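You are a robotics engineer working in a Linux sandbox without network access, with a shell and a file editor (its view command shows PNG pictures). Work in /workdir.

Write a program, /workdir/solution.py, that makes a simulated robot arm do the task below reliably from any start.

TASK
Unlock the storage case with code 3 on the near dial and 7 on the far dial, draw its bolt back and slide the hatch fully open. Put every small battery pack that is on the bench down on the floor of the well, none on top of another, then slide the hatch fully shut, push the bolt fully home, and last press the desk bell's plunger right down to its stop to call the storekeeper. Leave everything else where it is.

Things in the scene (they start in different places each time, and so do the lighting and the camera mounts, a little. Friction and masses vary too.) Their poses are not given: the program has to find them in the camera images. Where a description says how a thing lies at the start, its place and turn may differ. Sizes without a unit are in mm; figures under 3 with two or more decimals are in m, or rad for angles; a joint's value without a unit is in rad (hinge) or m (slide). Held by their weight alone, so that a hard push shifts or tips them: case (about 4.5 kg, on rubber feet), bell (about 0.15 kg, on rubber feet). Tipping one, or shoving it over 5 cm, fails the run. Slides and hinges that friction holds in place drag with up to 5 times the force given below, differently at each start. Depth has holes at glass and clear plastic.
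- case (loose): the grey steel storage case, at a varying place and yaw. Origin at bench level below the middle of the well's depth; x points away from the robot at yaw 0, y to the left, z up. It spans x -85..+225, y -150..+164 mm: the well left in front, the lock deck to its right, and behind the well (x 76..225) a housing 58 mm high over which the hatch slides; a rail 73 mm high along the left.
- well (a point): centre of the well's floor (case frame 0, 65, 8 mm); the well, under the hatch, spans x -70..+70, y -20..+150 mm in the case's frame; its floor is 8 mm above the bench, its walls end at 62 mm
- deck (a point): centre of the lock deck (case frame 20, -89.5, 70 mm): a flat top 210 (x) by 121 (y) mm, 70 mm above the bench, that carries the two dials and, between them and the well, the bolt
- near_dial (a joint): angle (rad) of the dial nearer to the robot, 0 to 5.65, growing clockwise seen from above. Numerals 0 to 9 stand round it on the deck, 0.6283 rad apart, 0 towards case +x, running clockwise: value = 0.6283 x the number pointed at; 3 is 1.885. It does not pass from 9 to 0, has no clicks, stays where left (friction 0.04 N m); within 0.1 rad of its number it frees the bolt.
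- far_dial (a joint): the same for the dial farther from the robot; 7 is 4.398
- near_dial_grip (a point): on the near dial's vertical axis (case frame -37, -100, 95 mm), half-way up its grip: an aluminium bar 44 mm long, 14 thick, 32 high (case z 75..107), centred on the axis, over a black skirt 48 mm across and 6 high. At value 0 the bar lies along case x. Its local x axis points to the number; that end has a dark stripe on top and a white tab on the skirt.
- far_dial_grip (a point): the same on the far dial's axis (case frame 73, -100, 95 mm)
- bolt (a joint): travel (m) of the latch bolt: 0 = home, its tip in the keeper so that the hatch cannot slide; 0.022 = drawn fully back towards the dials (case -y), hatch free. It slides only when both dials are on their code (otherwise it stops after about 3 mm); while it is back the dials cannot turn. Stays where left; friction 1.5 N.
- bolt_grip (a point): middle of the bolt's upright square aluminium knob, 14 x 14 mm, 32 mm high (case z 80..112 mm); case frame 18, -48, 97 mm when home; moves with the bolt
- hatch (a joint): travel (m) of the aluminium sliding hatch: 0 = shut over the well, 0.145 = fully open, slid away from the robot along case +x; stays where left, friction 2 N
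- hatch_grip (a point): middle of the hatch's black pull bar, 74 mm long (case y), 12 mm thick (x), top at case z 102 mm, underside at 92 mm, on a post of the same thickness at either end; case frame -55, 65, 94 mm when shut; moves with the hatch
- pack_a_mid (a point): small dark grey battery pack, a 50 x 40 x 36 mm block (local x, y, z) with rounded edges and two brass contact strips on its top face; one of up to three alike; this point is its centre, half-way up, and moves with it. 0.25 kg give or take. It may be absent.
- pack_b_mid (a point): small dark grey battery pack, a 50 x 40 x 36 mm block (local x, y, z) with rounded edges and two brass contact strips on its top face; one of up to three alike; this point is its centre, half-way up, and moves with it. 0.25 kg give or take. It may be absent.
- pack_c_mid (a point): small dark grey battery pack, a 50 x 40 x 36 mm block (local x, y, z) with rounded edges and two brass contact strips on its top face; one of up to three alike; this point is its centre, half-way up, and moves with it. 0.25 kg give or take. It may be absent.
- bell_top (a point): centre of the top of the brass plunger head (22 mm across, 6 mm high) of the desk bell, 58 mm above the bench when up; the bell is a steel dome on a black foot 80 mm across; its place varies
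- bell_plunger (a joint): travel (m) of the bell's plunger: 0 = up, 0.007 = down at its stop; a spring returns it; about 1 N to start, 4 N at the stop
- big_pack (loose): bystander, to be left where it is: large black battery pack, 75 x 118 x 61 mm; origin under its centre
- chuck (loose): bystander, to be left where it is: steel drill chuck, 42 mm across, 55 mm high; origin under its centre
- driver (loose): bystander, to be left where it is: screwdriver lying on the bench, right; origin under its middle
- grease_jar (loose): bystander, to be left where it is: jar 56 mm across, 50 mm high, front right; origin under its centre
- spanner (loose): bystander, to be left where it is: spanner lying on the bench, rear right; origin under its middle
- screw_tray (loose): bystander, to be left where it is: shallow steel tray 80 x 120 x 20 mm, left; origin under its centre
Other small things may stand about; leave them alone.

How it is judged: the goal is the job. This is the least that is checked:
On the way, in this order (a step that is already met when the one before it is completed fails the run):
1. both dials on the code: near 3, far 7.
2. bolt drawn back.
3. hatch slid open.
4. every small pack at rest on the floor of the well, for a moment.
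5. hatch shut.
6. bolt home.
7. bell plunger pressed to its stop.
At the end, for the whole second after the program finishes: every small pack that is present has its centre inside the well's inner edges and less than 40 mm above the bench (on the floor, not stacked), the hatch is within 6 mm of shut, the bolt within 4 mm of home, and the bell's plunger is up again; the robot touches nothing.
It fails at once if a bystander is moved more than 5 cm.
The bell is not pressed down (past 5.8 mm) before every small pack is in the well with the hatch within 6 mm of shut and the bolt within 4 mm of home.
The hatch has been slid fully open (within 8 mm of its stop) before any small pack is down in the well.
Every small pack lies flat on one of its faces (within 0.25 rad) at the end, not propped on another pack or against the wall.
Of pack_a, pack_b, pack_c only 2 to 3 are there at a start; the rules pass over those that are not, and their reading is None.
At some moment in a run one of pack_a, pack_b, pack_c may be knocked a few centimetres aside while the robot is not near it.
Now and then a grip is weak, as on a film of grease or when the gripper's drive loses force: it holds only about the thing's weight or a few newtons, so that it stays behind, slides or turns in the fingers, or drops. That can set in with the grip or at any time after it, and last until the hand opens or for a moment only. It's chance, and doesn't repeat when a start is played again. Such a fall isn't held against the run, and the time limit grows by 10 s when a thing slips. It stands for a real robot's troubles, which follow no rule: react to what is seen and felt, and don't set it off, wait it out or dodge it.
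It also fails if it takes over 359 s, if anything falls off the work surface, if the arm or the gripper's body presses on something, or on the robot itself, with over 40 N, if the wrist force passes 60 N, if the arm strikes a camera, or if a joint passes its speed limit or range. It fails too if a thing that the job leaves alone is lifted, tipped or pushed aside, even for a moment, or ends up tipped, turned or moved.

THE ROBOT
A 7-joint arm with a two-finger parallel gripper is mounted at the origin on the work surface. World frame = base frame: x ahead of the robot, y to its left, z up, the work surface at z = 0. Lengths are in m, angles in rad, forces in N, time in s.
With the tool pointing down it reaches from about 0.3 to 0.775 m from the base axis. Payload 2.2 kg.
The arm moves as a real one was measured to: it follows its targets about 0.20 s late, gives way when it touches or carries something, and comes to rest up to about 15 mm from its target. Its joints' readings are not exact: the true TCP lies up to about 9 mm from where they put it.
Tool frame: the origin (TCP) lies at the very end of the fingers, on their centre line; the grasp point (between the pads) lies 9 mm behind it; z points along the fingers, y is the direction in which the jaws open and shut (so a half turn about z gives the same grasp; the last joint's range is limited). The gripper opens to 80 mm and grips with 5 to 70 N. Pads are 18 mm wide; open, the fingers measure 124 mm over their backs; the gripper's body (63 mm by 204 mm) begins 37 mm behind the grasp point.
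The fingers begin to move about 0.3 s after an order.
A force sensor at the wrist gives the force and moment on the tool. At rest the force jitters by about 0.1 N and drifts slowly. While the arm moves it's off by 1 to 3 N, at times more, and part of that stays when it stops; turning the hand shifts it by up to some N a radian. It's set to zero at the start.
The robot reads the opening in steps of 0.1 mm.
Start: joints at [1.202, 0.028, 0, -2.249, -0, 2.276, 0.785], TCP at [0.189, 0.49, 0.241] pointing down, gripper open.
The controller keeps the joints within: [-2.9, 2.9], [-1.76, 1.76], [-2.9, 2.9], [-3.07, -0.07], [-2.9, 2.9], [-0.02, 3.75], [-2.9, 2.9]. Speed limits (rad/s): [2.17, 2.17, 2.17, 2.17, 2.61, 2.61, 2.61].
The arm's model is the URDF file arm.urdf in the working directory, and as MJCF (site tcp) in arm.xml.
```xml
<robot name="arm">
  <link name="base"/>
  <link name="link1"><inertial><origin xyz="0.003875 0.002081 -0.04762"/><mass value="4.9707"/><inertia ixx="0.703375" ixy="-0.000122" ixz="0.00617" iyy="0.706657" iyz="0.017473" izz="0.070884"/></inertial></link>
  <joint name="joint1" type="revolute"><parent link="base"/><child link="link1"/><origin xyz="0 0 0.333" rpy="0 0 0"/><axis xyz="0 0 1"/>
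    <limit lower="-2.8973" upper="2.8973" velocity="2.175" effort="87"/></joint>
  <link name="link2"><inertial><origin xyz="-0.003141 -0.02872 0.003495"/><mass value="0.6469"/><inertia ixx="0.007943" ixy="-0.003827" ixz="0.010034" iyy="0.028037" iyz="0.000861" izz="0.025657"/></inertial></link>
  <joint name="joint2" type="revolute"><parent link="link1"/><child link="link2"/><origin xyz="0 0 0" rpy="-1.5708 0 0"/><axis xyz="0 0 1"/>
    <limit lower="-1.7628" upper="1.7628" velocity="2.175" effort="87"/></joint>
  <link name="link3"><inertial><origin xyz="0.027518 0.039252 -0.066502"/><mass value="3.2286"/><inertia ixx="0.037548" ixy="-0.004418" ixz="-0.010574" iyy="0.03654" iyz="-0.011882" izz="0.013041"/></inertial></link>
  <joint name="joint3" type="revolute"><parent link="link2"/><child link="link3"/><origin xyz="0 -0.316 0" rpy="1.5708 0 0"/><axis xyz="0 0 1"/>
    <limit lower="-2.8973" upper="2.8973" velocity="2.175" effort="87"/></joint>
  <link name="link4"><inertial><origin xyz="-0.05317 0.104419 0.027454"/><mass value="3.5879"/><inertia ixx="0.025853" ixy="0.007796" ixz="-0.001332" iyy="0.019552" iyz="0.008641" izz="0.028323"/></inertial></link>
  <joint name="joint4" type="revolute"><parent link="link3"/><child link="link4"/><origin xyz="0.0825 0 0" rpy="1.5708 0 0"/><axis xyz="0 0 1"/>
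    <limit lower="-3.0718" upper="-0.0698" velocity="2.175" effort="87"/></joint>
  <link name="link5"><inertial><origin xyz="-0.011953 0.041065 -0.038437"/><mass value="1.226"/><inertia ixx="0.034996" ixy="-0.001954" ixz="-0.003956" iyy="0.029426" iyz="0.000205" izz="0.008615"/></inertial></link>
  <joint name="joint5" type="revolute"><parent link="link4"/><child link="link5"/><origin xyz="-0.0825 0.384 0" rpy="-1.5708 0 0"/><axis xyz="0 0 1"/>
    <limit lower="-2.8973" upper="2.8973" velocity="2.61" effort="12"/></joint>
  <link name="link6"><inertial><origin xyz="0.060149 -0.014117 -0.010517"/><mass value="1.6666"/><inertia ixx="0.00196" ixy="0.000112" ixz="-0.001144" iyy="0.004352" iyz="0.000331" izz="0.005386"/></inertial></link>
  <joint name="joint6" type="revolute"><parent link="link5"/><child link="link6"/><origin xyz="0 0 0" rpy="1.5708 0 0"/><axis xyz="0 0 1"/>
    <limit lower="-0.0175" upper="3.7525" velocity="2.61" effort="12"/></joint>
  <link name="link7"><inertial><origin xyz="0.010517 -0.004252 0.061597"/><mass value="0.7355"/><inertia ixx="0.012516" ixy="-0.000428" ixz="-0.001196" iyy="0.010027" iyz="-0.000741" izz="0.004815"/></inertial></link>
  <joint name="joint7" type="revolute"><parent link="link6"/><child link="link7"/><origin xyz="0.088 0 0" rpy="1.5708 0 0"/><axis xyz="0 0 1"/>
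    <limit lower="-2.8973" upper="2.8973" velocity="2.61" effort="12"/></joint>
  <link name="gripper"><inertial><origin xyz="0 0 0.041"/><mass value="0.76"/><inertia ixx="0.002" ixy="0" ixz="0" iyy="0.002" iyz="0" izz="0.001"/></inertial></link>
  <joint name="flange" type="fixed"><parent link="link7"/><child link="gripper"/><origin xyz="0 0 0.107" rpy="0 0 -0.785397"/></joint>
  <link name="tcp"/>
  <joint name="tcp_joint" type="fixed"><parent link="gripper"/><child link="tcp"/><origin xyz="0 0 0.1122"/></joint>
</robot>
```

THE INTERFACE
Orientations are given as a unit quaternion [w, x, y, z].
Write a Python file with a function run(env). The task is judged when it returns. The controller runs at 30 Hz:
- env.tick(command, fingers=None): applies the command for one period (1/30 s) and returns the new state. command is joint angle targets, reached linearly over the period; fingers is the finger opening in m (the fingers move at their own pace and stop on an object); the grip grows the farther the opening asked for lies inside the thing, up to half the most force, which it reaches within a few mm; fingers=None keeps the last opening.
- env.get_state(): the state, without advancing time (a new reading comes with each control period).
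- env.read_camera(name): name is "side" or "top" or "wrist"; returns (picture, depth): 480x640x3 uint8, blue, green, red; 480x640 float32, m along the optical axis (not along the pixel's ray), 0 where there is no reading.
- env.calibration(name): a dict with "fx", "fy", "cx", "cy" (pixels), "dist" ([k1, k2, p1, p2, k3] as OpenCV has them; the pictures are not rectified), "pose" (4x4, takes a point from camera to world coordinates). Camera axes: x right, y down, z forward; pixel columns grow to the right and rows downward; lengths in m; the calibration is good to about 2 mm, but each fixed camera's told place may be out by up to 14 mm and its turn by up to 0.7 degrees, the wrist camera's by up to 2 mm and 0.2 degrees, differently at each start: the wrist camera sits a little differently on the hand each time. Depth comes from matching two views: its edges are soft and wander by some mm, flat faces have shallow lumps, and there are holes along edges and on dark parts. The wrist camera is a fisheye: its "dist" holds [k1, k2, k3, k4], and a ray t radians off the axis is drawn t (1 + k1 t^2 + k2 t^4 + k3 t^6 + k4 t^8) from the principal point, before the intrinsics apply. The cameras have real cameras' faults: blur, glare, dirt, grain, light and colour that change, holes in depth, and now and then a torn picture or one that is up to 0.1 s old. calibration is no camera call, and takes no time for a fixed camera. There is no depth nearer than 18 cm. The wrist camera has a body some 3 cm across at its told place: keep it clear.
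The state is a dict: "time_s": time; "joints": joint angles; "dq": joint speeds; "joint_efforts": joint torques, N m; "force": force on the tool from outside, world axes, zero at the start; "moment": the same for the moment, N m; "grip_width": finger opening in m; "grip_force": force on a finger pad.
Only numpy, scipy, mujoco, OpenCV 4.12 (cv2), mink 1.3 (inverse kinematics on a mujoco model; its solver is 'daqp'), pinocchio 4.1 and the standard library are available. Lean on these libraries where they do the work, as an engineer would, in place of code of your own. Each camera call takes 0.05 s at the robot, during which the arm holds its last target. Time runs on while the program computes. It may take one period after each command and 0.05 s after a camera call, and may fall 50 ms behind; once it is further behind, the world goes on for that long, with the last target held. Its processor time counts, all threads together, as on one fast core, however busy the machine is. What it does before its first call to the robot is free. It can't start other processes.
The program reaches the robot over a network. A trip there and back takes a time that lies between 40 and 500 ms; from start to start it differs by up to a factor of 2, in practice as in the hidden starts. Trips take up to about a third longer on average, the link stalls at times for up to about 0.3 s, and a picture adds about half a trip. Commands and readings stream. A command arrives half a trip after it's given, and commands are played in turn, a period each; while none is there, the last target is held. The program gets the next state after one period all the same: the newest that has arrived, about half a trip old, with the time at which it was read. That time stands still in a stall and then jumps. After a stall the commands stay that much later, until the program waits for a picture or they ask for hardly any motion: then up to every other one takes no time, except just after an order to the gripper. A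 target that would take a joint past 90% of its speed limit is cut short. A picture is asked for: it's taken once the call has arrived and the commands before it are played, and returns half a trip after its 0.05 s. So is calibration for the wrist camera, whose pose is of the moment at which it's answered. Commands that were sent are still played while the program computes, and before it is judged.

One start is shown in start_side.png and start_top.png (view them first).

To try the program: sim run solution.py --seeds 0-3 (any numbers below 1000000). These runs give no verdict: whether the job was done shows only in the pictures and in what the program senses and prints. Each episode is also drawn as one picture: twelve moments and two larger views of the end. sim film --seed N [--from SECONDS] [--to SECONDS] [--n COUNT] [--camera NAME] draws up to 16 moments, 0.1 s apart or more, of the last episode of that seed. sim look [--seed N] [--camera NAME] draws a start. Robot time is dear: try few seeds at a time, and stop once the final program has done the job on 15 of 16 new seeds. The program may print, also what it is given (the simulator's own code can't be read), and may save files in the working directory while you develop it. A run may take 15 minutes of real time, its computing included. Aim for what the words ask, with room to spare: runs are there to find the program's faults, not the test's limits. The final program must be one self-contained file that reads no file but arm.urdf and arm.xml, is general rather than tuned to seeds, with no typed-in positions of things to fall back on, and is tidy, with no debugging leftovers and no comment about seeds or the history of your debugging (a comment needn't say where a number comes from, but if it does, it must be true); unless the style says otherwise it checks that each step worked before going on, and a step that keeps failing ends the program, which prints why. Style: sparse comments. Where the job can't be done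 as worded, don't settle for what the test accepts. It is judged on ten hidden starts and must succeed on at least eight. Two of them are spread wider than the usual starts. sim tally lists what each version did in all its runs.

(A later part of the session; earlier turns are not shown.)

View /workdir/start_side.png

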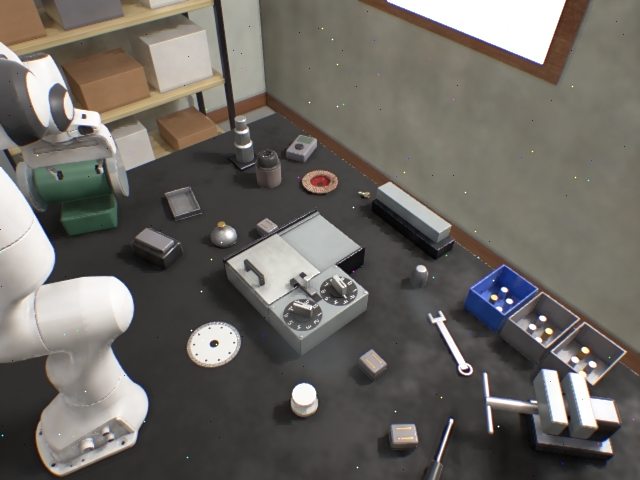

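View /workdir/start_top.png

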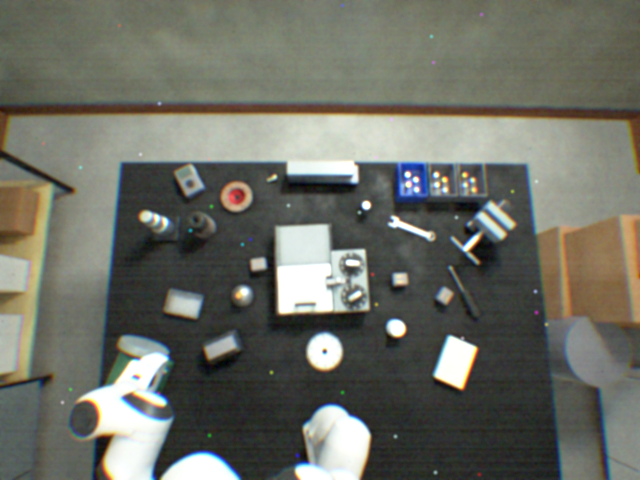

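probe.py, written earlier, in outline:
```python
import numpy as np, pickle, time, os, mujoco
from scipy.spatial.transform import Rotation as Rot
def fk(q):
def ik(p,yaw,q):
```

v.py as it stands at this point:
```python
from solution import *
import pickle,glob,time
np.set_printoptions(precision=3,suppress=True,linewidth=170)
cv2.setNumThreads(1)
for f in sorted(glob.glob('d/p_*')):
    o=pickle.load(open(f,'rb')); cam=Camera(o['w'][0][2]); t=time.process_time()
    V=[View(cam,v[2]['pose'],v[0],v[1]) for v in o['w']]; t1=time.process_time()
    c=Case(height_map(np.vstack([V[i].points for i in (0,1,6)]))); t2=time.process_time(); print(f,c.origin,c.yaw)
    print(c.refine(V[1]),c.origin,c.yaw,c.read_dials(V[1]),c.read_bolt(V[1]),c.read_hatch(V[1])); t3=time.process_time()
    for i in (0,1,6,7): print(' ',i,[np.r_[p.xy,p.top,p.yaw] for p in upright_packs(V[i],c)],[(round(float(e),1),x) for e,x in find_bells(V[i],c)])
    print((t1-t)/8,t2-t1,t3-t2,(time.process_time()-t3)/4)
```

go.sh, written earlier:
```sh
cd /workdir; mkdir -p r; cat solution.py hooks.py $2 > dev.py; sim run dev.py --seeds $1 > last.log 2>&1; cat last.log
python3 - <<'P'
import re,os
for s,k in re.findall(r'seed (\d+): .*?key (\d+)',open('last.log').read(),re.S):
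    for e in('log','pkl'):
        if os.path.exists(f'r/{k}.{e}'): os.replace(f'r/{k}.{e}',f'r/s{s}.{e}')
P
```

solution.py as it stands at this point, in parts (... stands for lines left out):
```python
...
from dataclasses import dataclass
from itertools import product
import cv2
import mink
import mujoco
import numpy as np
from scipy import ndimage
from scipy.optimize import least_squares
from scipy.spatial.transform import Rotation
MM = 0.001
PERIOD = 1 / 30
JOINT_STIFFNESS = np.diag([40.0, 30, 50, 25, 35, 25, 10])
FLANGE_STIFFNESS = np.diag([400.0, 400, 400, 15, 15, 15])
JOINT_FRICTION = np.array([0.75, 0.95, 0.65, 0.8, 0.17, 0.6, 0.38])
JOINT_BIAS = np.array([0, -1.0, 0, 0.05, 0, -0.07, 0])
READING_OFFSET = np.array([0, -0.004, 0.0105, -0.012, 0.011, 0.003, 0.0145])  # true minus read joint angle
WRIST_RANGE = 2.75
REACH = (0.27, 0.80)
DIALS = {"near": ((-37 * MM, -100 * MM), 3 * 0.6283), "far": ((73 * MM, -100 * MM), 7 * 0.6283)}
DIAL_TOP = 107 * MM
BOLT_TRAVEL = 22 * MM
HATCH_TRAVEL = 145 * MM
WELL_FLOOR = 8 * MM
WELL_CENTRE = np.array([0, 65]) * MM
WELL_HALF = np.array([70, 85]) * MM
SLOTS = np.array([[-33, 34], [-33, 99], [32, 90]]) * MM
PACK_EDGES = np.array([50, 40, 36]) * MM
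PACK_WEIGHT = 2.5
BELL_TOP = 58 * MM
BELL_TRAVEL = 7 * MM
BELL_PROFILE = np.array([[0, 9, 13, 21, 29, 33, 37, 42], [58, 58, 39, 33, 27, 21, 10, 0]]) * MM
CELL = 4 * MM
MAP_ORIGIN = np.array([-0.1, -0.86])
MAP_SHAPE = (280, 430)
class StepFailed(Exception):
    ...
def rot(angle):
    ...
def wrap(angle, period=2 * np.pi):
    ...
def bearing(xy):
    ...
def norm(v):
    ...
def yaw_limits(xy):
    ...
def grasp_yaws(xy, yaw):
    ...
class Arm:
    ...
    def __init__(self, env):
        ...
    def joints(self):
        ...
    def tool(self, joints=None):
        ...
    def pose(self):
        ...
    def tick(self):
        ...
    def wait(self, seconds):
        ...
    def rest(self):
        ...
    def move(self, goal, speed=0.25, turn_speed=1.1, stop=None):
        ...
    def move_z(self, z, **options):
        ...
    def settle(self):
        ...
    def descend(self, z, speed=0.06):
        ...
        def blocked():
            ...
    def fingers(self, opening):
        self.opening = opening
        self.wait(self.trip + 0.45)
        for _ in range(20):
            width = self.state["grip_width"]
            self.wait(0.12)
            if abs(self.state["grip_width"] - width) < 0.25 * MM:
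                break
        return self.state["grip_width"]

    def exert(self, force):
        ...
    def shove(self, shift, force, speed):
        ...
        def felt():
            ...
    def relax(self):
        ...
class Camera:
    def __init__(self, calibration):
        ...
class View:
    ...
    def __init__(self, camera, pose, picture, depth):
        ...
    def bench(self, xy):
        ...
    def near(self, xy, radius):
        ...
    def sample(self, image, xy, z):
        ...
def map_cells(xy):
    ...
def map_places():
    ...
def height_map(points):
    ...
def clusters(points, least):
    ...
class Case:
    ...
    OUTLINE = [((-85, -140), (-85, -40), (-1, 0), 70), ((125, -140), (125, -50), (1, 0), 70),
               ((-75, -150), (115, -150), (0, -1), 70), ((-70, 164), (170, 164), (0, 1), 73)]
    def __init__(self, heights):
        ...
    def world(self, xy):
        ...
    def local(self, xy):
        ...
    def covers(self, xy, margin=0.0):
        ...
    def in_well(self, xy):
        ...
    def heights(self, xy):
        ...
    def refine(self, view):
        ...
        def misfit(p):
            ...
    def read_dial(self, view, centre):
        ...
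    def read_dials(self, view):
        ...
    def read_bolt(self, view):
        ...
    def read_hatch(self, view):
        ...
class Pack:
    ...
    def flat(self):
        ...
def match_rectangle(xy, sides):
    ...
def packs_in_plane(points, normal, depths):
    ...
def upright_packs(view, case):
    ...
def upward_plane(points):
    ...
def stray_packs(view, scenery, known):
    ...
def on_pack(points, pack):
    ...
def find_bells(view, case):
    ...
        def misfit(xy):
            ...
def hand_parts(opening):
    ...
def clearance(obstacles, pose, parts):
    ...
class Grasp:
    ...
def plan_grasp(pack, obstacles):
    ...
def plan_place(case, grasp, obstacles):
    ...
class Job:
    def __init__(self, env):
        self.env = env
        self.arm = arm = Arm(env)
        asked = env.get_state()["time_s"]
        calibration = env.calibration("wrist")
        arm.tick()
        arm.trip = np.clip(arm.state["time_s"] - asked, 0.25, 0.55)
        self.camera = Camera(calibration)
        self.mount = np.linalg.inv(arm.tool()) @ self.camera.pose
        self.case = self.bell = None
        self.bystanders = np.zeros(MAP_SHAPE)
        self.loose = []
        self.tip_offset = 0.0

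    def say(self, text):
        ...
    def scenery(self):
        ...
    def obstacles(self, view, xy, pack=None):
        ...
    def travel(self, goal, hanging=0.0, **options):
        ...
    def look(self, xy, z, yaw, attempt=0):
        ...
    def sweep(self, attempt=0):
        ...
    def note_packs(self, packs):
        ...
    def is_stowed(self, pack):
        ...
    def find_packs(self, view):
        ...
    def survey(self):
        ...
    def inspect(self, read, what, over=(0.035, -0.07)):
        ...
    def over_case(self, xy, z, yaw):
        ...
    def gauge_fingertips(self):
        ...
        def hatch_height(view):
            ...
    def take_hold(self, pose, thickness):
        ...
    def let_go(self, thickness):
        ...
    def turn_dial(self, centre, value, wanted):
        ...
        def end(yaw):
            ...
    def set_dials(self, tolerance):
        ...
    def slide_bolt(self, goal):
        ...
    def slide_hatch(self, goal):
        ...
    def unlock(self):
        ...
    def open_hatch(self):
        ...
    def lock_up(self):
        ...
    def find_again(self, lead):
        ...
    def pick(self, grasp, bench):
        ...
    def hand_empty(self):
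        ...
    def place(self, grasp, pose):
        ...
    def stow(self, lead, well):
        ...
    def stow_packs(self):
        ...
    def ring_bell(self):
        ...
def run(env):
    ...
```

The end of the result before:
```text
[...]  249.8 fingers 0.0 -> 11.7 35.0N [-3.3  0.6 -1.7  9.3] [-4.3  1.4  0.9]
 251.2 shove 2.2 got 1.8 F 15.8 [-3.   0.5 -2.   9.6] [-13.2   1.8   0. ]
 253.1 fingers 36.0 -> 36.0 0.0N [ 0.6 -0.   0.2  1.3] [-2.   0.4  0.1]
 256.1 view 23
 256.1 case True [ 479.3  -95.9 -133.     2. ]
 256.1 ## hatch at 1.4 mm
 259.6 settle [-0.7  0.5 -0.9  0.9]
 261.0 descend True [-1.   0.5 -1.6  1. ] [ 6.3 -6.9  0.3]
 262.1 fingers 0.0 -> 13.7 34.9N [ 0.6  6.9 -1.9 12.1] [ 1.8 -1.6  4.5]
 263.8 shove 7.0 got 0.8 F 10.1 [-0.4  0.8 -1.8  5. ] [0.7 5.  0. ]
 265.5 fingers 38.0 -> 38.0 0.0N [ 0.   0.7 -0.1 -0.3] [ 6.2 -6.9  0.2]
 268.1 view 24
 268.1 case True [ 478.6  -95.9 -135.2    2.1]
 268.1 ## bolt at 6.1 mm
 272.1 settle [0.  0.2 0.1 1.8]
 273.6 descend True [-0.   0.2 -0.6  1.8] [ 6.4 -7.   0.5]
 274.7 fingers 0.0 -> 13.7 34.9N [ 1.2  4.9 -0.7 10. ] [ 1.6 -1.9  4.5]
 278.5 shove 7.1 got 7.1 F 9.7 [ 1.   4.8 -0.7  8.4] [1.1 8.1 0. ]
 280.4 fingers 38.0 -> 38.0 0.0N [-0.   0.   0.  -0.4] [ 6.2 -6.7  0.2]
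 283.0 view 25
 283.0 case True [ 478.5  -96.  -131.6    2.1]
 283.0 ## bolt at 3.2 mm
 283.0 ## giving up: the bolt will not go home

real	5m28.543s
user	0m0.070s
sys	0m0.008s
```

```bash
cd /workdir; cat > rec.py <<'E'
from solution import *
import pickle,re
from probe import fk
np.set_printoptions(precision=1,suppress=True,linewidth=190)
def load(s):
    R=pickle.load(open(f'r/s{s}.pkl','rb')); cams={}; V=[]
    ts=[float(t) for t in re.findall(r'([\d.]+) view',open(f'r/s{s}.log').read())]
    T=np.array([t[0]['time_s'] for t in R['t']])
    for (K,D,p,pic,d,c),t in zip(R['v'],ts):
        if len(D) not in cams: cams[len(D)]=Camera(dict(fx=K[0,0],fy=K[1,1],cx=K[0,2],cy=K[1,2],dist=D,pose=p))
        v=View(cams[len(D)],p,pic,d); v.pic=pic; v.depth=d; v.i=np.argmin(abs(T-t)); v.case=None
        if c: v.case=Case.__new__(Case); v.case.__dict__=c
        V.append(v)
    return R,V
E
cat > v.py <<'E'
from rec import *
R,V=load(0)
Q=np.array([t[0]['joints'] for t in R['t']]); S=np.zeros_like(Q)
for i in range(1,len(Q)): S[i]=np.clip(S[i-1]+(Q[i]-Q[i-1])/.005,-1,1)
for k,v in enumerate(V[1:],1): print(k,v.plane[:2]*1e3,round(v.bench(v.pose[:2,3])*1e3,1),v.pose[:3,3]*1e3,S[v.i],Q[v.i]*1e3)
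cv2.imwrite('m.png',np.vstack([np.hstack([V[i].pic for i in r]) for r in ((7,8),(16,25))]))
E
python3 v.py; sim film --seed 0 --from 56 --to 62 --n 6 --camera wrist
```

View /workdir/m.png

```text
1 [ 4.8 -4.5] 2.7 [473.  395.6 374. ] [-1.  1.  1.  1. -1. -1.  1.] [  778.2    81.4   -16.5 -2066.4   -21.4  2147.7  1550. ]
2 [ 3.8 -4.9] 1.4 [419.8 132.7 376.8] [-0.5 -1.   0.5 -1.  -1.  -1.  -1. ] [  359.   -500.8   -19.  -2662.    -21.4  2162.3  1126.2]
3 [ 4.5 -4.5] 2.0 [ 500.  -145.4  372.5] [-0.3  1.   1.   1.  -1.   1.  -1. ] [ -334.   -224.2   -14.9 -2425.8   -21.4  2207.    434. ]
4 [ 4.8 -4.6] 2.4 [ 417.7 -402.6  372.8] [-0.2  1.   1.   1.  -1.  -1.  -1. ] [ -864.2    12.1   -13.4 -2156.4   -21.4  2172.4   -97.6]
5 [ 3.6 -5.2] 2.1 [513.7 -66.8 329.3] [ 0.9  1.  -1.  -0.2 -1.   1.   1. ] [ -126.3  -178.7   -26.3 -2502.7   -21.4  2327.8   760.3]
6 [ 3.7 -5.1] 2.2 [ 505.6 -173.   336.7] [-1. -1.  1. -1. -1. -1. -1.] [ -373.9  -135.5    -8.9 -2434.6   -21.4  2305.5   527.2]
7 [ 3.9 -5.1] 2.1 [ 502.5 -167.9  332.4] [-1.  -1.  -0.3 -1.  -1.  -1.  -1. ] [ -369.2  -141.6    -5.3 -2451.4   -14.6  2310.5   537.3]
8 [ 3.7 -5.2] 2.1 [ 500.3 -169.3  333.8] [-1. -1. -1. -1. -1. -1. -1.] [ -372.1  -148.7    -6.1 -2453.7   -14.5  2302.7   539.8]
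9 [ 3.8 -5.2] 2.0 [510.1 -70.  332. ] [-1.  -1.  -0.7 -1.  -1.  -1.   1. ] [ -148.4  -192.5   -11.6 -2508.1   -14.5  2316.6   754.5]
10 [ 3.5 -5.3] 1.9 [491.9 -37.6 330.7] [ 1.  -1.  -1.  -1.  -1.   0.7  1. ] [  -76.1  -255.9   -14.5 -2578.1   -14.5  2325.    824.1]
11 [6.9 0.1] 3.2 [508.4 466.4 269.4] [ 1.  1. -1.  1. -1. -1. -1.] [  741.6   383.8   -18.6 -1931.    -14.5  2317.7   766.8]
12 [ 3.5 -5.2] 1.9 [493.4 -30.6 337.4] [ 1. -1. -1. -1. -1. -1.  1.] [  -56.1  -265.    -17.8 -2564.5   -14.5  2297.1   840.4]
13 [ 0.1 -6.1] 2.0 [ 346.1 -301.9  270.1] [ 0.1  1.   0.2  1.  -1.   1.  -1. ] [ -728.8  -220.2   -16.3 -2735.9   -14.5  2520.    742.3]
14 [ 3.2 -5.2] 1.9 [495.  -22.7 337.4] [-1.  -1.   0.1 -1.  -1.  -1.  -1. ] [  -45.2  -261.1    -9.  -2560.6   -14.5  2296.7   863.7]
15 [ 1.5 -7. ] 3.1 [ 572.3 -415.4  269.3] [-1.  1.  1.  1. -1. -1.  1.] [ -645.1   430.1    -1.5 -1857.8   -14.5  2290.7   762.9]
16 [ 3.3 -5.3] 1.9 [492.6 -41.4 330.4] [-1.  -1.  -0.2 -1.  -1.  -1.   1. ] [  -89.2  -252.2    -9.4 -2574.7   -14.5  2324.6   820.2]
17 [ 3.9 -5.3] 2.0 [513.1 -70.6 332.4] [-1. -1. -1.  1. -1. -1.  1.] [ -146.6  -184.7   -13.8 -2500.5   -14.5  2320.9   755.4]
18 [ 3.8 -5.1] 2.1 [ 500.2 -170.1  333.7] [-1.  -1.  -0.9 -1.  -0.9 -1.  -1. ] [ -371.7  -147.7    -8.3 -2452.7   -14.   2302.    537.6]
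19 [ 3.8 -5.1] 2.1 [ 499.5 -169.8  333.9] [-1.  -1.  -1.  -1.  -0.9 -1.  -1. ] [ -373.   -150.4    -6.7 -2455.6   -14.   2302.7   538.4]
20 [ 3.8 -5.3] 2.0 [512.  -70.2 332.5] [-1.  -1.  -0.6  1.  -0.9 -1.   1. ] [ -148.9  -188.    -11.3 -2503.9   -14.   2321.1   752.6]
21 [ 3.8 -5.1] 2.1 [ 500.3 -170.4  333.8] [-1.  -1.  -0.5 -1.  -0.9 -1.  -1. ] [ -371.5  -147.4    -8.5 -2452.2   -14.   2301.7   540.2]
22 [ 3.7 -5.2] 2.0 [ 498.9 -170.8  333.7] [-1.  -1.  -0.8 -1.  -0.9 -1.  -1. ] [ -371.1  -150.5   -11.4 -2455.9   -14.   2302.4   534.3]
23 [ 3.8 -5.4] 2.0 [512.1 -70.2 332.4] [-1.  -1.  -0.2  1.  -0.9 -1.   1. ] [ -148.5  -187.9   -11.3 -2503.8   -14.   2321.1   756. ]
24 [ 4.  -5.1] 2.1 [ 500.1 -170.7  333.7] [-1.  -1.  -0.4 -1.  -0.9 -1.  -1. ] [ -373.2  -147.5    -7.7 -2452.5   -14.   2302.1   537.3]
25 [ 3.8 -5.1] 2.1 [ 499.1 -171.1  333.8] [-1.  -1.  -0.6 -1.  -0.9 -1.  -1. ] [ -373.5  -150.2    -9.  -2455.5   -14.   2302.9   537.8]
picture: /workdir/pics/part_0_0.png
```

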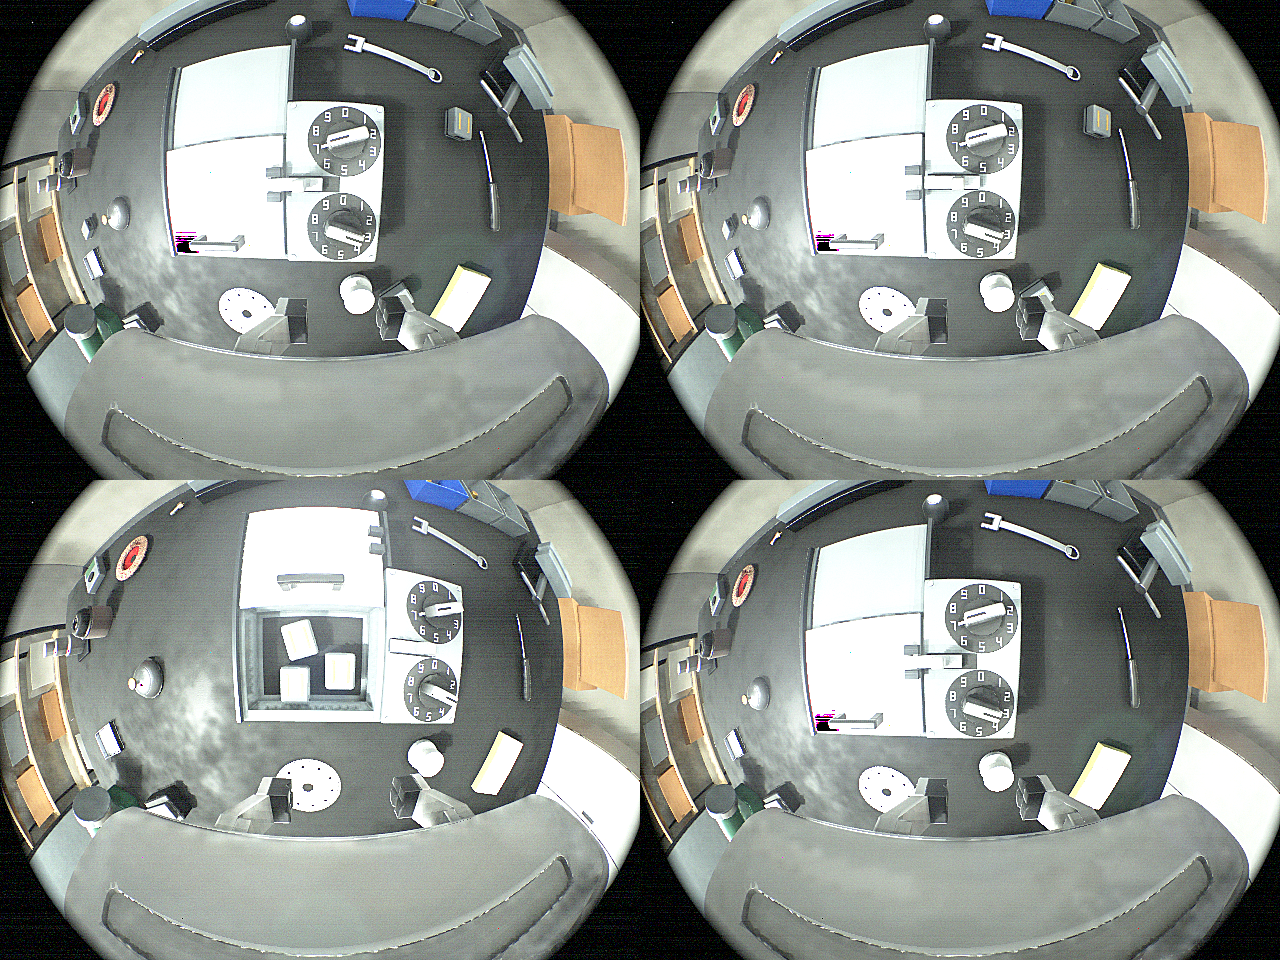

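```bash
cd /workdir; cat > ed.py <<'E'
def R(a,b):
    s=open('/workdir/solution.py').read()
    assert s.count(a)==1,(s.count(a),a)
    open('/workdir/solution.py','w').write(s.replace(a,b))
E
python3 - <<'E'
from ed import R
R('np.linalg.inv(arm.tool())','np.linalg.inv(arm.tool(arm.state["joints"]))')
R('''        self.wait(self.trip + 0.45)
        for _ in range(20):
            width = self.state["grip_width"]
            self.wait(0.12)
            if abs(self.state["grip_width"] - width) < 0.25 * MM:
                break
        return self.state["grip_width"]
''','''        self.wait(self.trip + 0.3)
        for _ in range(25):
            before = self.state["grip_width"]
            self.wait(0.12)
            width = self.state["grip_width"]
            arrived = abs(width - opening) < 2 * MM or (width > opening and self.state["grip_force"] > 0.5)
            if arrived and abs(width - before) < 0.15 * MM:
                break
        return width
''')
E
cat > v.py <<'E'
from rec import *
R,V=load(0)
for a,b in [(143.5,148),(185.8,189),(57.8,61.2)]:
  for s,aim,p,o in R['t'][::4]:
    if a<s['time_s']<b: print('%.2f'%s['time_s'],aim*1e3,(p-aim)*1e3,s['force'],o,round(s['grip_width']*1e3,1),round(s['grip_force'],1))
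  print()
E
python3 v.py; time bash go.sh 0-3; cat r/s0.log
```

```text
143.57 [ 561.1 -415.1   23.1 -518.2] [-0.4 -0.1  0.2  0.6] [ 6.  -9.8  0.1] 0.0 72.1 0.0
143.74 [ 561.1 -415.1   23.1 -518.2] [-0.4 -0.1  0.2  0.6] [ 6.1 -9.8  0.3] 0.0 70.9 0.0
143.87 [ 561.1 -415.1   23.1 -518.2] [0.1 0.7 0.2 1.4] [ 6.8 -8.3  0.1] 0.0 60.5 0.9
143.98 [ 561.1 -415.1   23.1 -518.2] [1.8 3.1 0.2 4.2] [ 7.  -8.1  0.5] 0.0 49.0 0.9
144.12 [ 561.1 -415.1   23.1 -518.2] [2.1 3.5 0.2 4.5] [ 7.  -8.2  0.3] 0.0 44.5 30.6
144.27 [ 561.1 -415.1   23.1 -518.2] [2.1 3.5 0.2 4.6] [ 7.  -8.2  0.4] 0.0 44.5 30.6
144.40 [ 561.1 -415.1   23.1 -518.2] [2.1 3.5 0.2 4.5] [ 7.1 -8.2  0.5] 0.0 44.5 30.6
144.54 [ 561.1 -415.1   23.1 -518.2] [2.1 3.5 0.2 4.5] [ 7.  -8.3  0.4] 0.0 44.5 30.6
144.66 [ 561.1 -415.1   23.1 -518.2] [2.1 3.5 0.2 4.5] [ 7.  -8.3  0.4] 0.0 44.5 30.6
144.78 [ 561.1 -415.1   24.5 -518.2] [ 2.1  3.5 -1.2  4.5] [ 7.  -8.2  0.3] 0.0 44.5 30.6
144.94 [ 561.1 -415.1   29.8 -518.2] [ 2.1  3.4 -6.4  4.5] [ 6.8 -8.3 -0.4] 0.0 44.5 30.7
145.07 [ 561.1 -415.1   37.2 -518.2] [  2.    3.2 -13.8   4.2] [ 6.4 -9.3 -1.9] 0.0 44.5 30.7
145.20 [ 561.1 -415.1   44.8 -518.2] [  1.5   2.4 -21.3   2.8] [ 6.4 -9.5 -2.3] 0.0 44.5 30.7
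145.32 [ 561.1 -415.1   50.7 -518.2] [  0.9   1.6 -26.7   1.4] [ 6.  -9.6 -3.8] 0.0 44.5 30.6
145.47 [ 561.1 -415.1   53.1 -518.2] [  0.8   0.5 -24.2   0.1] [ 5.9 -9.4 -3. ] 0.0 44.5 30.6
145.60 [ 561.1 -415.1   53.1 -518.2] [  1.8  -0.4 -15.4  -0.1] [ 6.  -9.8 -3.2] 0.0 44.5 30.6
145.74 [ 561.1 -415.1   53.1 -518.2] [ 2.7 -1.1 -6.  -0. ] [ 6.7 -9.8 -2.7] 0.0 44.5 30.6
145.88 [ 561.1 -415.1   53.1 -518.2] [ 2.8 -1.2 -0.8  0. ] [  6.  -10.   -2.3] 0.0 44.5 30.6
146.01 [ 561.1 -415.1   53.1 -518.2] [ 2.1 -0.7 -0.6  0. ] [  6.2 -10.   -2.5] 0.0 44.5 30.6
146.14 [ 561.1 -415.1   53.1 -518.2] [ 1.1  0.1 -1.9  0.1] [ 6.  -9.9 -3.2] 0.0 44.5 30.6
146.28 [ 561.1 -415.1   53.1 -518.2] [ 0.7  0.4 -2.3  0.1] [ 5.9 -9.7 -3.1] 0.0 44.5 30.6
146.41 [ 561.1 -415.1   62.6 -518.2] [  0.7   0.4 -11.7   0.1] [ 5.9 -9.8 -3.1] 0.0 44.5 30.6
146.53 [ 561.1 -415.1   85.4 -518.2] [  0.7   0.4 -34.6   0.1] [  5.9 -10.   -3. ] 0.0 44.5 30.6
146.68 [ 561.1 -415.1  113.4 -518.2] [  0.7   0.4 -62.6   0.1] [  5.9 -10.   -3.2] 0.0 44.5 30.6
146.80 [ 561.1 -415.1  138.3 -518.2] [  1.    0.2 -85.9   0.1] [ 5.8 -9.7 -4.6] 0.0 44.5 30.6
146.94 [ 561.1 -415.1  151.8 -518.2] [  1.9  -0.6 -84.5   0.1] [  6.7 -11.   -5.8] 0.0 44.5 30.6
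147.04 [ 560.9 -413.4  152.5 -503.7] [  3.2  -3.2 -63.8 -14.3] [  5.8 -10.4  -4.8] 0.0 44.5 30.6
147.18 [ 560.1 -406.3  152.5 -442. ] [  4.8 -10.9 -29.3 -75.9] [  6.6 -10.2  -2.7] 0.0 44.5 30.6
147.34 [ 558.8 -394.2  152.5 -336.6] [   5.6  -22.7    3.9 -181.1] [  5.6 -10.2  -1.6] 0.0 44.5 30.6
147.47 [ 557.  -377.7  152.5 -193. ] [   7.5  -39.2   10.3 -319.5] [  6.8 -10.3  -1.7] 0.0 44.5 30.6
147.60 [ 554.7 -357.4  152.5  -16.3] [   7.8  -54.9    3.8 -449.9] [  5.7 -11.2  -2.5] 0.0 44.5 30.6
147.73 [ 552.1 -333.9  152.5  188.1] [  10.9  -67.3   -4.5 -561.1] [ 7.  -9.3 -3.8] 0.0 44.5 30.6
147.87 [ 549.2 -307.8  152.5  415. ] [  14.9  -76.9   -7.8 -654.2] [ 6.  -8.7 -2.5] 0.0 44.5 30.6

185.88 [ 490.9 -145.    92.5 -132.5] [ -2.2 -14.2  -1.8   3. ] [  5.9 -12.   -1. ] 0.0 13.7 34.8
186.01 [ 490.9 -144.9   92.5 -132.5] [ -2.1 -13.5  -1.8   1.8] [  5.8 -12.2  -1. ] 0.0 13.7 34.8
186.12 [ 490.9 -144.9   92.5 -132.5] [ -1.8 -10.8  -1.8   1.8] [  5.9 -12.2  -1. ] 0.0 13.7 34.8
186.28 [ 490.9 -144.9   92.5 -132.5] [-1.2 -7.3 -1.8  2.2] [  6.  -12.2  -1.1] 0.0 13.7 34.8
186.40 [ 490.9 -144.9   92.5 -132.5] [-1.1 -6.5 -1.8  2.3] [  6.1 -11.5  -0.9] 0.0 13.7 34.8
186.53 [ 490.9 -144.9   92.5 -132.5] [-1.1 -6.5 -1.8  2.3] [  6.1 -11.6  -1. ] 0.0 13.7 34.8
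186.67 [ 490.9 -144.9   92.5 -132.5] [-1.1 -6.5 -1.8  2.3] [  6.2 -11.6  -1. ] 0.0 13.7 34.8
186.81 [ 490.9 -144.9   92.5 -132.5] [-1.1 -6.5 -1.8  2.3] [  6.2 -11.6  -0.9] 0.0 13.7 34.8
186.83 [ 490.1 -149.7   91.2 -130.8] [-0.3 -1.7 -0.5  0.6] [  6.2 -11.7  -1. ] 0.0 13.7 34.8
186.96 [ 489.8 -151.4   90.8 -130.2] [-0. -0.  0. -0.] [  6.3 -11.7  -1.1] 0.038 13.7 34.8
187.22 [ 489.8 -151.4   90.8 -130.2] [ 0. -0.  0.  0.] [  6.1 -11.5  -1. ] 0.038 13.7 34.8
187.34 [ 489.8 -151.4   90.8 -130.2] [ 0. -0.  0.  0.] [  6.2 -11.7  -1.2] 0.038 13.7 34.8
187.48 [ 489.8 -151.4   90.8 -130.2] [-0.  -0.2  0.  -0.3] [ 6.9 -8.7 -1.1] 0.038 13.7 34.8
187.62 [ 489.8 -151.4   90.8 -130.2] [-0.1 -0.3 -0.   1.6] [ 7.2 -6.7 -0.1] 0.038 13.7 34.8
187.73 [ 489.8 -151.4   93.2 -130.2] [-0.1 -0.3 -2.5  1.6] [ 7.1 -6.6 -0.2] 0.038 13.7 34.8
187.88 [ 489.8 -151.4  108.2 -130.2] [ -0.1  -0.3 -17.4   1.6] [ 6.6 -6.8  0. ] 0.038 18.5 0.0
188.02 [ 489.8 -151.4  126.2 -130.2] [ -0.1  -0.3 -35.5   1.6] [ 6.5 -7.   0.1] 0.038 31.0 0.0
188.15 [ 489.8 -151.4  135.  -130.2] [ -0.1  -0.3 -44.3   1.6] [ 6.5 -6.9  0.1] 0.038 37.5 0.0
188.28 [ 485.2 -152.6  143.  -130.4] [  4.5   0.9 -52.2   1.8] [ 6.5 -6.7 -0.3] 0.038 38.0 0.0
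188.42 [ 473.9 -155.5  162.9 -130.9] [ 14.6   4.1 -64.6   2.2] [ 6.5 -6.7 -0.7] 0.038 38.0 0.0
188.55 [ 459.5 -159.2  188.3 -131.5] [ 29.1   7.8 -70.8   2.8] [ 7.1 -6.8 -0.5] 0.038 38.0 0.0
188.68 [ 445.6 -162.8  212.8 -132. ] [ 43.7  11.1 -77.3   3.3] [ 7.1 -6.   0.5] 0.038 38.0 0.0
188.82 [ 435.6 -165.3  230.3 -132.4] [ 53.   13.4 -86.    3.1] [ 7.2 -6.2 -0.5] 0.038 38.0 0.0
188.93 [ 433.  -166.   235.  -132.5] [ 49.1  12.1 -82.3   2.4] [ 7.2 -7.1 -1.2] 0.038 38.0 0.0

57.83 [ 490.4 -146.4   92.6 -133.9] [ 1.5  6.9 -0.9 13. ] [ 1.8 -2.   4.2] 0.0 13.7 34.9
57.96 [ 490.1 -148.8   92.6 -133.9] [ 1.8  9.2 -0.9 13. ] [ 1.7 -2.   4.1] 0.0 13.7 34.9
58.09 [ 489.5 -152.7   92.6 -133.9] [ 2.3 13.2 -0.9 13. ] [ 1.9 -2.1  4.1] 0.0 13.7 34.9
58.23 [ 488.9 -157.5   92.6 -133.9] [ 3.  17.9 -0.9 13. ] [ 1.7 -2.   4.2] 0.0 13.7 34.9
58.35 [ 488.3 -162.2   92.6 -133.9] [ 3.6 22.6 -0.9 12.8] [ 2.9 -0.9  4.3] 0.0 13.7 34.9
58.49 [ 487.7 -166.2   92.6 -133.9] [ 3.7 25.2 -0.8 10.6] [ 6.4 -1.3  0.9] 0.0 13.7 34.9
58.62 [ 487.4 -168.5   92.6 -133.9] [ 3.6 24.6 -0.8 10.2] [ 8.2 -1.2 -1.4] 0.0 13.7 34.9
58.77 [ 487.4 -168.9   92.6 -133.9] [ 2.8 19.5 -0.8  9.9] [ 8.1 -1.9 -1.5] 0.0 13.7 34.9
58.90 [ 487.4 -168.9   92.6 -133.9] [ 2.1 14.6 -0.8  9.6] [ 8.4 -1.4 -1.3] 0.0 13.7 34.9
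59.00 [ 487.4 -168.9   92.6 -133.9] [ 1.7 11.9 -0.8  9.5] [ 7.9 -1.8 -1. ] 0.0 13.7 34.9
59.17 [ 487.4 -168.9   92.6 -133.9] [ 1.5 10.4 -0.8  9.5] [ 8.  -2.3 -1.4] 0.0 13.7 34.9
59.30 [ 487.4 -168.9   92.6 -133.9] [ 1.5 10.4 -0.8  9.5] [ 8.  -2.  -1.4] 0.0 13.7 34.9
59.42 [ 487.4 -168.9   92.6 -133.9] [ 1.5 10.4 -0.8  9.5] [ 7.8 -2.1 -1.3] 0.0 13.7 34.9
59.57 [ 487.4 -168.9   92.6 -133.9] [ 1.5 10.4 -0.8  9.5] [ 8.1 -2.  -1.4] 0.0 13.7 34.9
59.69 [ 487.4 -168.9   92.6 -133.9] [ 1.5 10.4 -0.8  9.4] [ 8.3 -1.3 -1.4] 0.0 13.7 34.9
59.83 [ 487.4 -168.9   92.6 -133.9] [ 1.3  8.7 -0.8  8. ] [ 9.5  6.3 -0.9] 0.0 13.7 34.9
59.96 [ 487.4 -168.9   92.6 -133.9] [ 1.3  8.7 -0.8  8. ] [ 8.6  5.  -1. ] 0.0 13.7 34.9
60.10 [ 487.4 -168.9   92.6 -133.9] [ 1.3  8.6 -0.8  7.9] [ 8.9  6.4 -1.1] 0.0 13.7 34.9
60.23 [ 487.4 -168.9   92.6 -133.9] [ 1.3  8.6 -0.8  7.9] [ 8.9  6.6 -1.2] 0.0 13.7 34.9
60.36 [ 487.4 -168.9   92.6 -133.9] [ 1.3  8.6 -0.8  7.9] [ 9.1  6.4 -1.2] 0.0 13.7 34.9
60.49 [ 487.4 -168.9   92.6 -133.9] [ 1.3  8.6 -0.8  7.9] [ 9.   6.6 -1.3] 0.0 13.7 34.9
60.63 [ 487.4 -168.9   92.6 -133.9] [ 1.3  8.6 -0.8  7.8] [ 9.1  6.8 -1.2] 0.0 13.7 34.9
60.77 [ 487.4 -168.9   92.6 -133.9] [ 1.3  8.5 -0.8  7.8] [ 8.9  7.3 -1.2] 0.0 13.7 34.9
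60.90 [ 487.4 -168.9   92.6 -133.9] [ 1.3  8.5 -0.8  7.7] [ 9.3  7.9 -1.4] 0.0 13.7 34.9
61.03 [ 487.4 -168.9   92.6 -133.9] [ 1.3  8.5 -0.8  7.7] [ 9.4  7.8 -1.4] 0.0 13.7 34.9
61.15 [ 487.4 -168.9   92.6 -133.9] [ 1.3  8.5 -0.8  7.7] [ 9.3  7.8 -1.4] 0.0 13.7 34.9

seed 0: stopped at 230.07 s: the program stopped with an error, or used up its computing time (230.07 s, 4.97 s of it while the program computed)
  peaks (forces smoothed over 0.04 s; joint_speed as a share of its limit): {'wrist_N': 16.61, 'joint_speed': 0.63}
  printed:
    Traceback (most recent call last):
      File "/workdir/dev.py", line 986, in run
        open('/workdir/r/%d.log'%k,'w').write('\n'.join(LOG)+'\n'); pickle.dump(REC,open('/workdir/r/%d.pkl'%k,'wb'))
                                                                    ~~~~~~~~~~~^^^^^^^^^^^^^^^^^^^^^^^^^^^^^^^^^^^^^^
    OSError: [Errno 27] File too large
    key 3630030
      10.7 s  found the case, the bell and 3 packs
      21.5 s  dials read near 6.62, far 4.17
      48.4 s  dials read near 3.00, far 7.00
      63.1 s  bolt at 22.0 mm
      78.9 s  hatch at 143.8 mm
      80.7 s  0 of 3 packs in the well
     105.9 s  1 of 3 packs in the well
     130.3 s  2 of 3 packs in the well
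     159.4 s  2 of 3 packs in the well
     174.1 s  2 of 3 packs in the well
     188.9 s  3 of 3 packs in the well
     203.8 s  hatch at 2.0 mm
     219.2 s  bolt at 0.7 mm
     229.9 s  bell pressed 7.4 mm with 9.8 N
     229.9 s  done
seed 1: ran (175.02 s, 2.63 s of it while the program computed)
  peaks (forces smoothed over 0.04 s; joint_speed as a share of its limit): {'wrist_N': 16.2, 'joint_speed': 0.63}
  printed:
    key 3356028
      10.9 s  found the case, the bell and 2 packs
      22.0 s  dials read near 7.77, far 5.44
      50.3 s  dials read near 3.00, far 6.98
      64.9 s  bolt at 22.0 mm
      80.7 s  hatch at 144.1 mm
      82.5 s  0 of 2 packs in the well
     109.0 s  1 of 2 packs in the well
     132.0 s  2 of 2 packs in the well
     149.6 s  hatch at 1.1 mm
     163.2 s  bolt at 2.0 mm
     173.4 s  bell pressed 7.0 mm with 10.0 N
     173.4 s  done
seed 2: ran (204.23 s, 3.27 s of it while the program computed)
  peaks (forces smoothed over 0.04 s; joint_speed as a share of its limit): {'wrist_N': 30.03, 'joint_speed': 0.63}
  printed:
    key 3540453
      11.3 s  found the case, the bell and 3 packs
      22.8 s  dials read near 7.06, far 3.09
      52.5 s  dials read near 2.99, far 7.00
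      64.8 s  bolt at 22.0 mm
      80.6 s  hatch at 143.8 mm
      82.5 s  0 of 3 packs in the well
     109.8 s  1 of 3 packs in the well
     134.1 s  2 of 3 packs in the well
     159.6 s  3 of 3 packs in the well
     177.1 s  hatch at 1.8 mm
     191.6 s  bolt at 1.8 mm
     202.6 s  bell pressed 6.9 mm with 11.6 N
     202.6 s  done
seed 3: ran (173.75 s, 2.08 s of it while the program computed)
  peaks (forces smoothed over 0.04 s; joint_speed as a share of its limit): {'wrist_N': 14.84, 'joint_speed': 0.63}
  printed:
    key 3661441
      11.1 s  found the case, the bell and 2 packs
      22.0 s  dials read near 7.48, far 4.07
      50.1 s  dials read near 2.99, far 6.98
      63.9 s  bolt at 22.0 mm
      79.8 s  hatch at 144.0 mm
      81.7 s  0 of 2 packs in the well
     106.6 s  1 of 2 packs in the well
     131.4 s  2 of 2 packs in the well
     147.1 s  hatch at 1.3 mm
     161.0 s  bolt at 1.0 mm
     172.1 s  bell pressed 7.4 mm with 9.1 N
     172.1 s  done
seed 0 drawn, picture: /workdir/pics/film_49_0.png
seed 1 drawn, picture: /workdir/pics/film_49_1.png
seed 2 drawn, picture: /workdir/pics/film_49_2.png
seed 3 drawn, picture: /workdir/pics/film_49_3.png
4 run
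   0.2 trip 0.25
   0.2 view 0
   3.2 view 1
   5.7 view 2
   8.2 view 3
  10.7 view 4
  10.7 packs [[512, 477, 36, 1963, 36, 0]] []
  10.7 bells [(1.5, array([513.2, 295.9])), (1.5, array([513.2, 295.8]))]
  10.7 packs [[508, 470, 36, 2051, 36, 0]] []
  10.7 bells [(2.0, array([512.4, 296.5])), (1.9, array([512.4, 296.6]))]
  10.7 packs [[345, -285, 36, 2094, 36, 0], [569, -403, 36, 2923, 36, 0]] []
  10.7 bells []
  10.7 packs [[344, -289, 36, 2225, 36, 0], [567, -408, 36, 2880, 36, 0]] []
  10.7 bells []
  10.7 ## found the case, the bell and 3 packs
  14.6 view 5
  14.6 case True [ 475.3  -87.7 -141.6   -1.1]
  17.9 shove 14.0 got 8.8 F 7.0 [0.5 1.2 2.6 5.5] [0. 0. 0.]
  18.5 tip 0.5835759704741622
  21.5 view 6
  21.5 case True [ 475.7  -87.8 -144.3   -1. ]
  21.5 ## dials read near 6.62, far 4.17
  25.4 settle [ 0.4 -0.8  0.3  2.5]
  26.9 descend True [ 0.6 -1.  -0.7  2. ] [  3.  -14.    0.2]
  28.2 fingers 0.0 -> 13.9 35.0N [ 0.9 -0.9 -0.6  1.7] [  3.1 -13.9  -0.6]
  34.1 fingers 38.0 -> 38.0 0.0N [-0.1  0.2  0.1  0.1] [ 0.7 -0.   0.3]
  37.6 settle [0.8 0.4 0.  1. ]
  39.1 descend True [ 0.6  0.6 -0.3  1.5] [ 5.1 -3.   0.3]
  40.2 fingers 0.0 -> 13.9 35.0N [ 0.6  0.7 -0.3  1.7] [ 1.9 -1.7  2.7]
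  45.4 fingers 38.0 -> 38.0 0.0N [-0.1  0.1 -0.   0.1] [  1.2 -15.   -0. ]
  48.4 view 7
  48.4 case True [ 476.   -87.8 -144.4   -1.1]
  48.4 ## dials read near 3.00, far 7.00
  51.9 settle [-0.7  0.5 -0.9 -0.4]
  53.4 descend True [-1.   0.6 -1.5 -0.2] [ 6.5 -7.1  0.1]
  54.5 fingers 0.0 -> 13.7 35.0N [-0.9  0.7 -1.5 -0.1] [ 6.  -6.9  0.7]
  58.7 shove 23.0 got 22.4 F 11.1 [-0.8  1.3 -1.4 -0.6] [ -1.7 -11.8   0. ]
  60.5 fingers 38.0 -> 38.0 0.0N [ 0.1  0.6 -0.1  1. ] [ 6.4 -7.   0.1]
  63.1 view 8
  63.1 case True [ 475.2  -87.7 -143.9   -1. ]
  63.1 ## bolt at 22.0 mm
  66.0 settle [ 0.9 -0.1  0.4  3.7]
  67.5 descend True [ 1.8  0.1 -1.3  4.4] [-2.   0.5  0.4]
  68.6 fingers 0.0 -> 11.7 35.0N [ 1.6  0.2 -1.4  4.5] [-5.8  0.4  3.3]
  73.9 shove 146.0 got 145.2 F 12.6 [ 0.8  0.2 -0.8 -0.2] [14.5 -2.1  0. ]
  75.8 fingers 36.0 -> 36.0 0.0N [-0.6  0.1 -0.3  0.1] [-1.9  0.3  0.5]
  78.9 view 9
  78.9 case True [ 475.3  -87.9 -140.    -1.1]
  78.9 ## hatch at 143.8 mm
  80.7 view 10
  80.7 case True [ 475.2  -87.8 -144.5   -1.3]
  80.7 packs [] []
  80.7 ## 0 of 3 packs in the well
  84.1 view 11
  84.1 packs [[513, 478, 36, 2051, 36, 0]] []
  84.1 grasp [ 513.   478.2   22.5 2050.8] skew 0.00 open,gap,w,shift,hold [64.  30.5 40.   0.  22.5]
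  84.1 place [-33.  34.] 0.0
  88.0 settle [ 0.1 -0.3 -0.2 -0.4]
  89.8 descend True [ 0.3 -0.   0.3 -0.4] [-6.4 -1.3  0.1]
  90.2 settle [ 0.3 -0.   0.3 -0.4]
  91.3 fingers 0.0 -> 39.7 34.8N [ 0.4  0.1  0.4 -0.5] [-6.3 -1.3  0. ]
  98.5 settle [ 0.7  0.4  0.5 -1.8]
 100.4 descend True [ 1.4 -0.2 -0.3 -2.3] [ 6.4 -7.  -2.3]
 101.5 descend True [ 0.6 -0.1  2.5 -2.3] [ 5.3 -7.1  2.8]
 103.0 fingers 49.7 -> 49.8 0.0N [ 0.6 -0.1  1.  -2.3] [ 6.3 -7.   0.4]
 105.9 view 12
 105.9 case True [ 475.8  -87.8 -146.    -1.3]
 105.9 packs [[450, -51, 44, 2967, 36, 20]] [array([-30.6,  33.1])]
 105.9 ## 1 of 3 packs in the well
 108.6 view 13
 108.6 packs [[266, -275, 36, 2138, 36, 0]] []
 108.6 grasp [  265.5  -274.6    22.3 -1003.6] skew 0.00 open,gap,w,shift,hold [64.   9.8 40.   0.  22.5]
 108.6 place [-33.  99.] 0.0
 111.4 settle [ 1.   0.   0.5 -2.9]
 113.1 descend True [ 1.   0.1 -0.5 -3. ] [  3.8 -13.2   0.1]
 113.6 settle [ 1.1  0.  -0.4 -3. ]
 114.7 fingers 0.0 -> 39.9 34.8N [ 0.9 -0.2 -0.4 -3.8] [  4.  -13.1  -0.2]
 122.8 settle [0.1 0.2 0.  1.4]
 124.8 descend True [ 0.3  0.1 -0.3  0.9] [ 6.5 -7.  -3. ]
 125.9 descend True [-1.   0.1  0.6  0.9] [ 6.  -7.1 -0.6]
 127.4 fingers 49.9 -> 49.9 0.0N [0.6 0.2 1.3 0.9] [ 6.5 -7.2  0.2]
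 130.3 view 14
 130.3 case True [ 475.3  -87.8 -146.1   -1.3]
 130.3 packs [[450, -50, 44, 2967, 36, 22], [455, 13, 44, 3011, 36, 16]] [array([-30.5,  33.4]), array([-34.8,  97.1])]
 130.3 ## 2 of 3 packs in the well
 133.2 view 15
 133.2 packs [[570, -408, 36, 2923, 36, 0]] []
 133.2 grasp [ 561.9 -406.8   22.5 -518.2] skew -0.30 open,gap,w,shift,hold [72.1 11.6 40.   8.  22.5]
 133.2 place [24. 90.] 3.14
 137.7 settle [-0.1 -0.6  0.3 -0.3]
 139.5 descend True [-0.3  0.4  1.8  0.3] [ 6.1 -9.9  0.2]
 140.8 settle [-0.5  0.3  0.8  0.4]
 141.9 fingers 0.0 -> 44.9 30.1N [-0.3  0.4  0.9  0.7] [ 6.  -9.8  0.2]
 150.2 settle [0.9 0.2 0.6 1. ]
 152.1 descend True [ 2.3 -0.6  2.6 -1.7] [-9.5 -7.9 -1.8]
 153.2 descend True [ 2.2 -0.5  7.8 -1.6] [-11.   -7.9   5.3]
 154.7 fingers 50.7 -> 50.7 0.0N [ 1.  -0.4  3.1 -1.4] [-9.1 -7.7  0.1]
 159.4 view 16
 159.4 case True [ 475.1  -87.8 -143.1   -1.3]
 159.4 packs [[468, 10, 44, 3011, 36, 15], [450, -51, 44, 2967, 36, 10]] [array([-20.5,  95.7]), array([-29.8,  33. ])]
 159.4 ## 2 of 3 packs in the well
 162.4 view 17
 165.0 view 18
 167.5 view 19
 170.2 view 20
 170.2 packs [[450, -55, 44, 3010, 36, 61]] [array([-29.7,  28.3])]
 170.2 packs [[451, -52, 44, 3011, 36, 31], [474, 7, 44, 3011, 36, 18]] [array([-28.9,  32.2]), array([-14.5,  93.2])]
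 170.2 packs [[468, 13, 44, 3054, 36, 7], [450, -48, 44, 3011, 36, 6]] [array([-21.7,  98.2]), array([-30.8,  35.9])]
 170.2 packs [] []
 174.1 view 21
 174.1 case True [ 475.6  -87.8 -146.1   -1.2]
 174.1 packs [[465, 10, 44, 3054, 36, 1], [451, -50, 44, 2967, 36, 20]] [array([-24.7,  95.4]), array([-30.3,  33.7])]
 174.1 ## 2 of 3 packs in the well
 177.3 view 22
 179.8 view 23
 182.4 view 24
 184.9 view 25
 184.9 packs [[449, -57, 44, 3013, 50, 142]] [array([-30.7,  26.2])]
 184.9 packs [[473, 7, 44, 3010, 36, 35], [450, -52, 44, 2967, 36, 22]] [array([-16.2,  93. ]), array([-30.2,  31.5])]
 184.9 packs [[449, 20, 44, 3054, 36, 6], [497, 1, 44, 3098, 36, 6], [449, -49, 44, 2967, 36, 14]] [array([-41.9, 102.3]), array([ 8. , 91.1]), array([-31.7,  35. ])]
 184.9 packs [] []
 188.9 view 26
 188.9 case True [ 475.2  -88.  -142.7   -1.3]
 188.9 packs [[450, -50, 44, 2967, 36, 13], [499, -1, 44, 3011, 36, 5], [448, 16, 44, 3011, 36, 5]] [array([-30.1,  33.6]), array([11.5, 89.5]), array([-42.1,  98.9])]
 188.9 ## 3 of 3 packs in the well
 192.2 settle [ 0.9  0.1 -0.7  0.3]
 193.7 descend True [ 1.6 -0.  -1.3  0.3] [-1.8  0.8  0.2]
 194.8 fingers 0.0 -> 11.7 35.0N [ 2.  -0.1 -1.3  0.3] [-2.2  0.6 -0.1]
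 199.2 shove 144.8 got 145.9 F 13.3 [ 0.9  0.3 -1.7 -0.6] [-8.6  1.2  0. ]
 200.9 fingers 36.0 -> 36.0 0.0N [ 0.4 -0.   0.1 -0.6] [-1.8  0.5  0.1]
 203.8 view 27
 203.8 case True [ 475.5  -87.7 -141.4   -1.2]
 203.8 ## hatch at 2.0 mm
 207.9 settle [ 0.   0.4  0.1 -0.7]
 209.3 descend True [ 0.   0.  -0.5 -1. ] [ 6.4 -6.8  0.3]
 210.4 fingers 0.0 -> 13.7 35.0N [ 0.3  0.8 -0.5  0.5] [ 3.  -3.8  3.7]
 214.9 shove 23.0 got 22.2 F 9.8 [ 0.1 -0.  -0.5 -0.5] [1.1 7.6 0. ]
 216.6 fingers 38.0 -> 38.0 0.0N [-0.  -0.3  0.  -0.6] [ 6.5 -6.9  0.4]
 219.2 view 28
 219.2 case True [ 475.3  -87.8 -143.1   -1.1]
 219.2 ## bolt at 0.7 mm
 222.3 view 29
 222.3 bells [(0.8, array([513.1, 295.7])), (0.8, array([513.1, 295.7]))]
 225.4 settle [ 0.4  0.3 -0.2 -0.1]
 227.8 shove 21.0 got 20.2 F 9.8 [-1.1 -0.6  0.6 -0.1] [ 0.   0.  -6.5]
 229.9 ## bell pressed 7.4 mm with 9.8 N
 229.9 ## done

real	4m18.115s
user	0m0.058s
sys	0m0.021s
```

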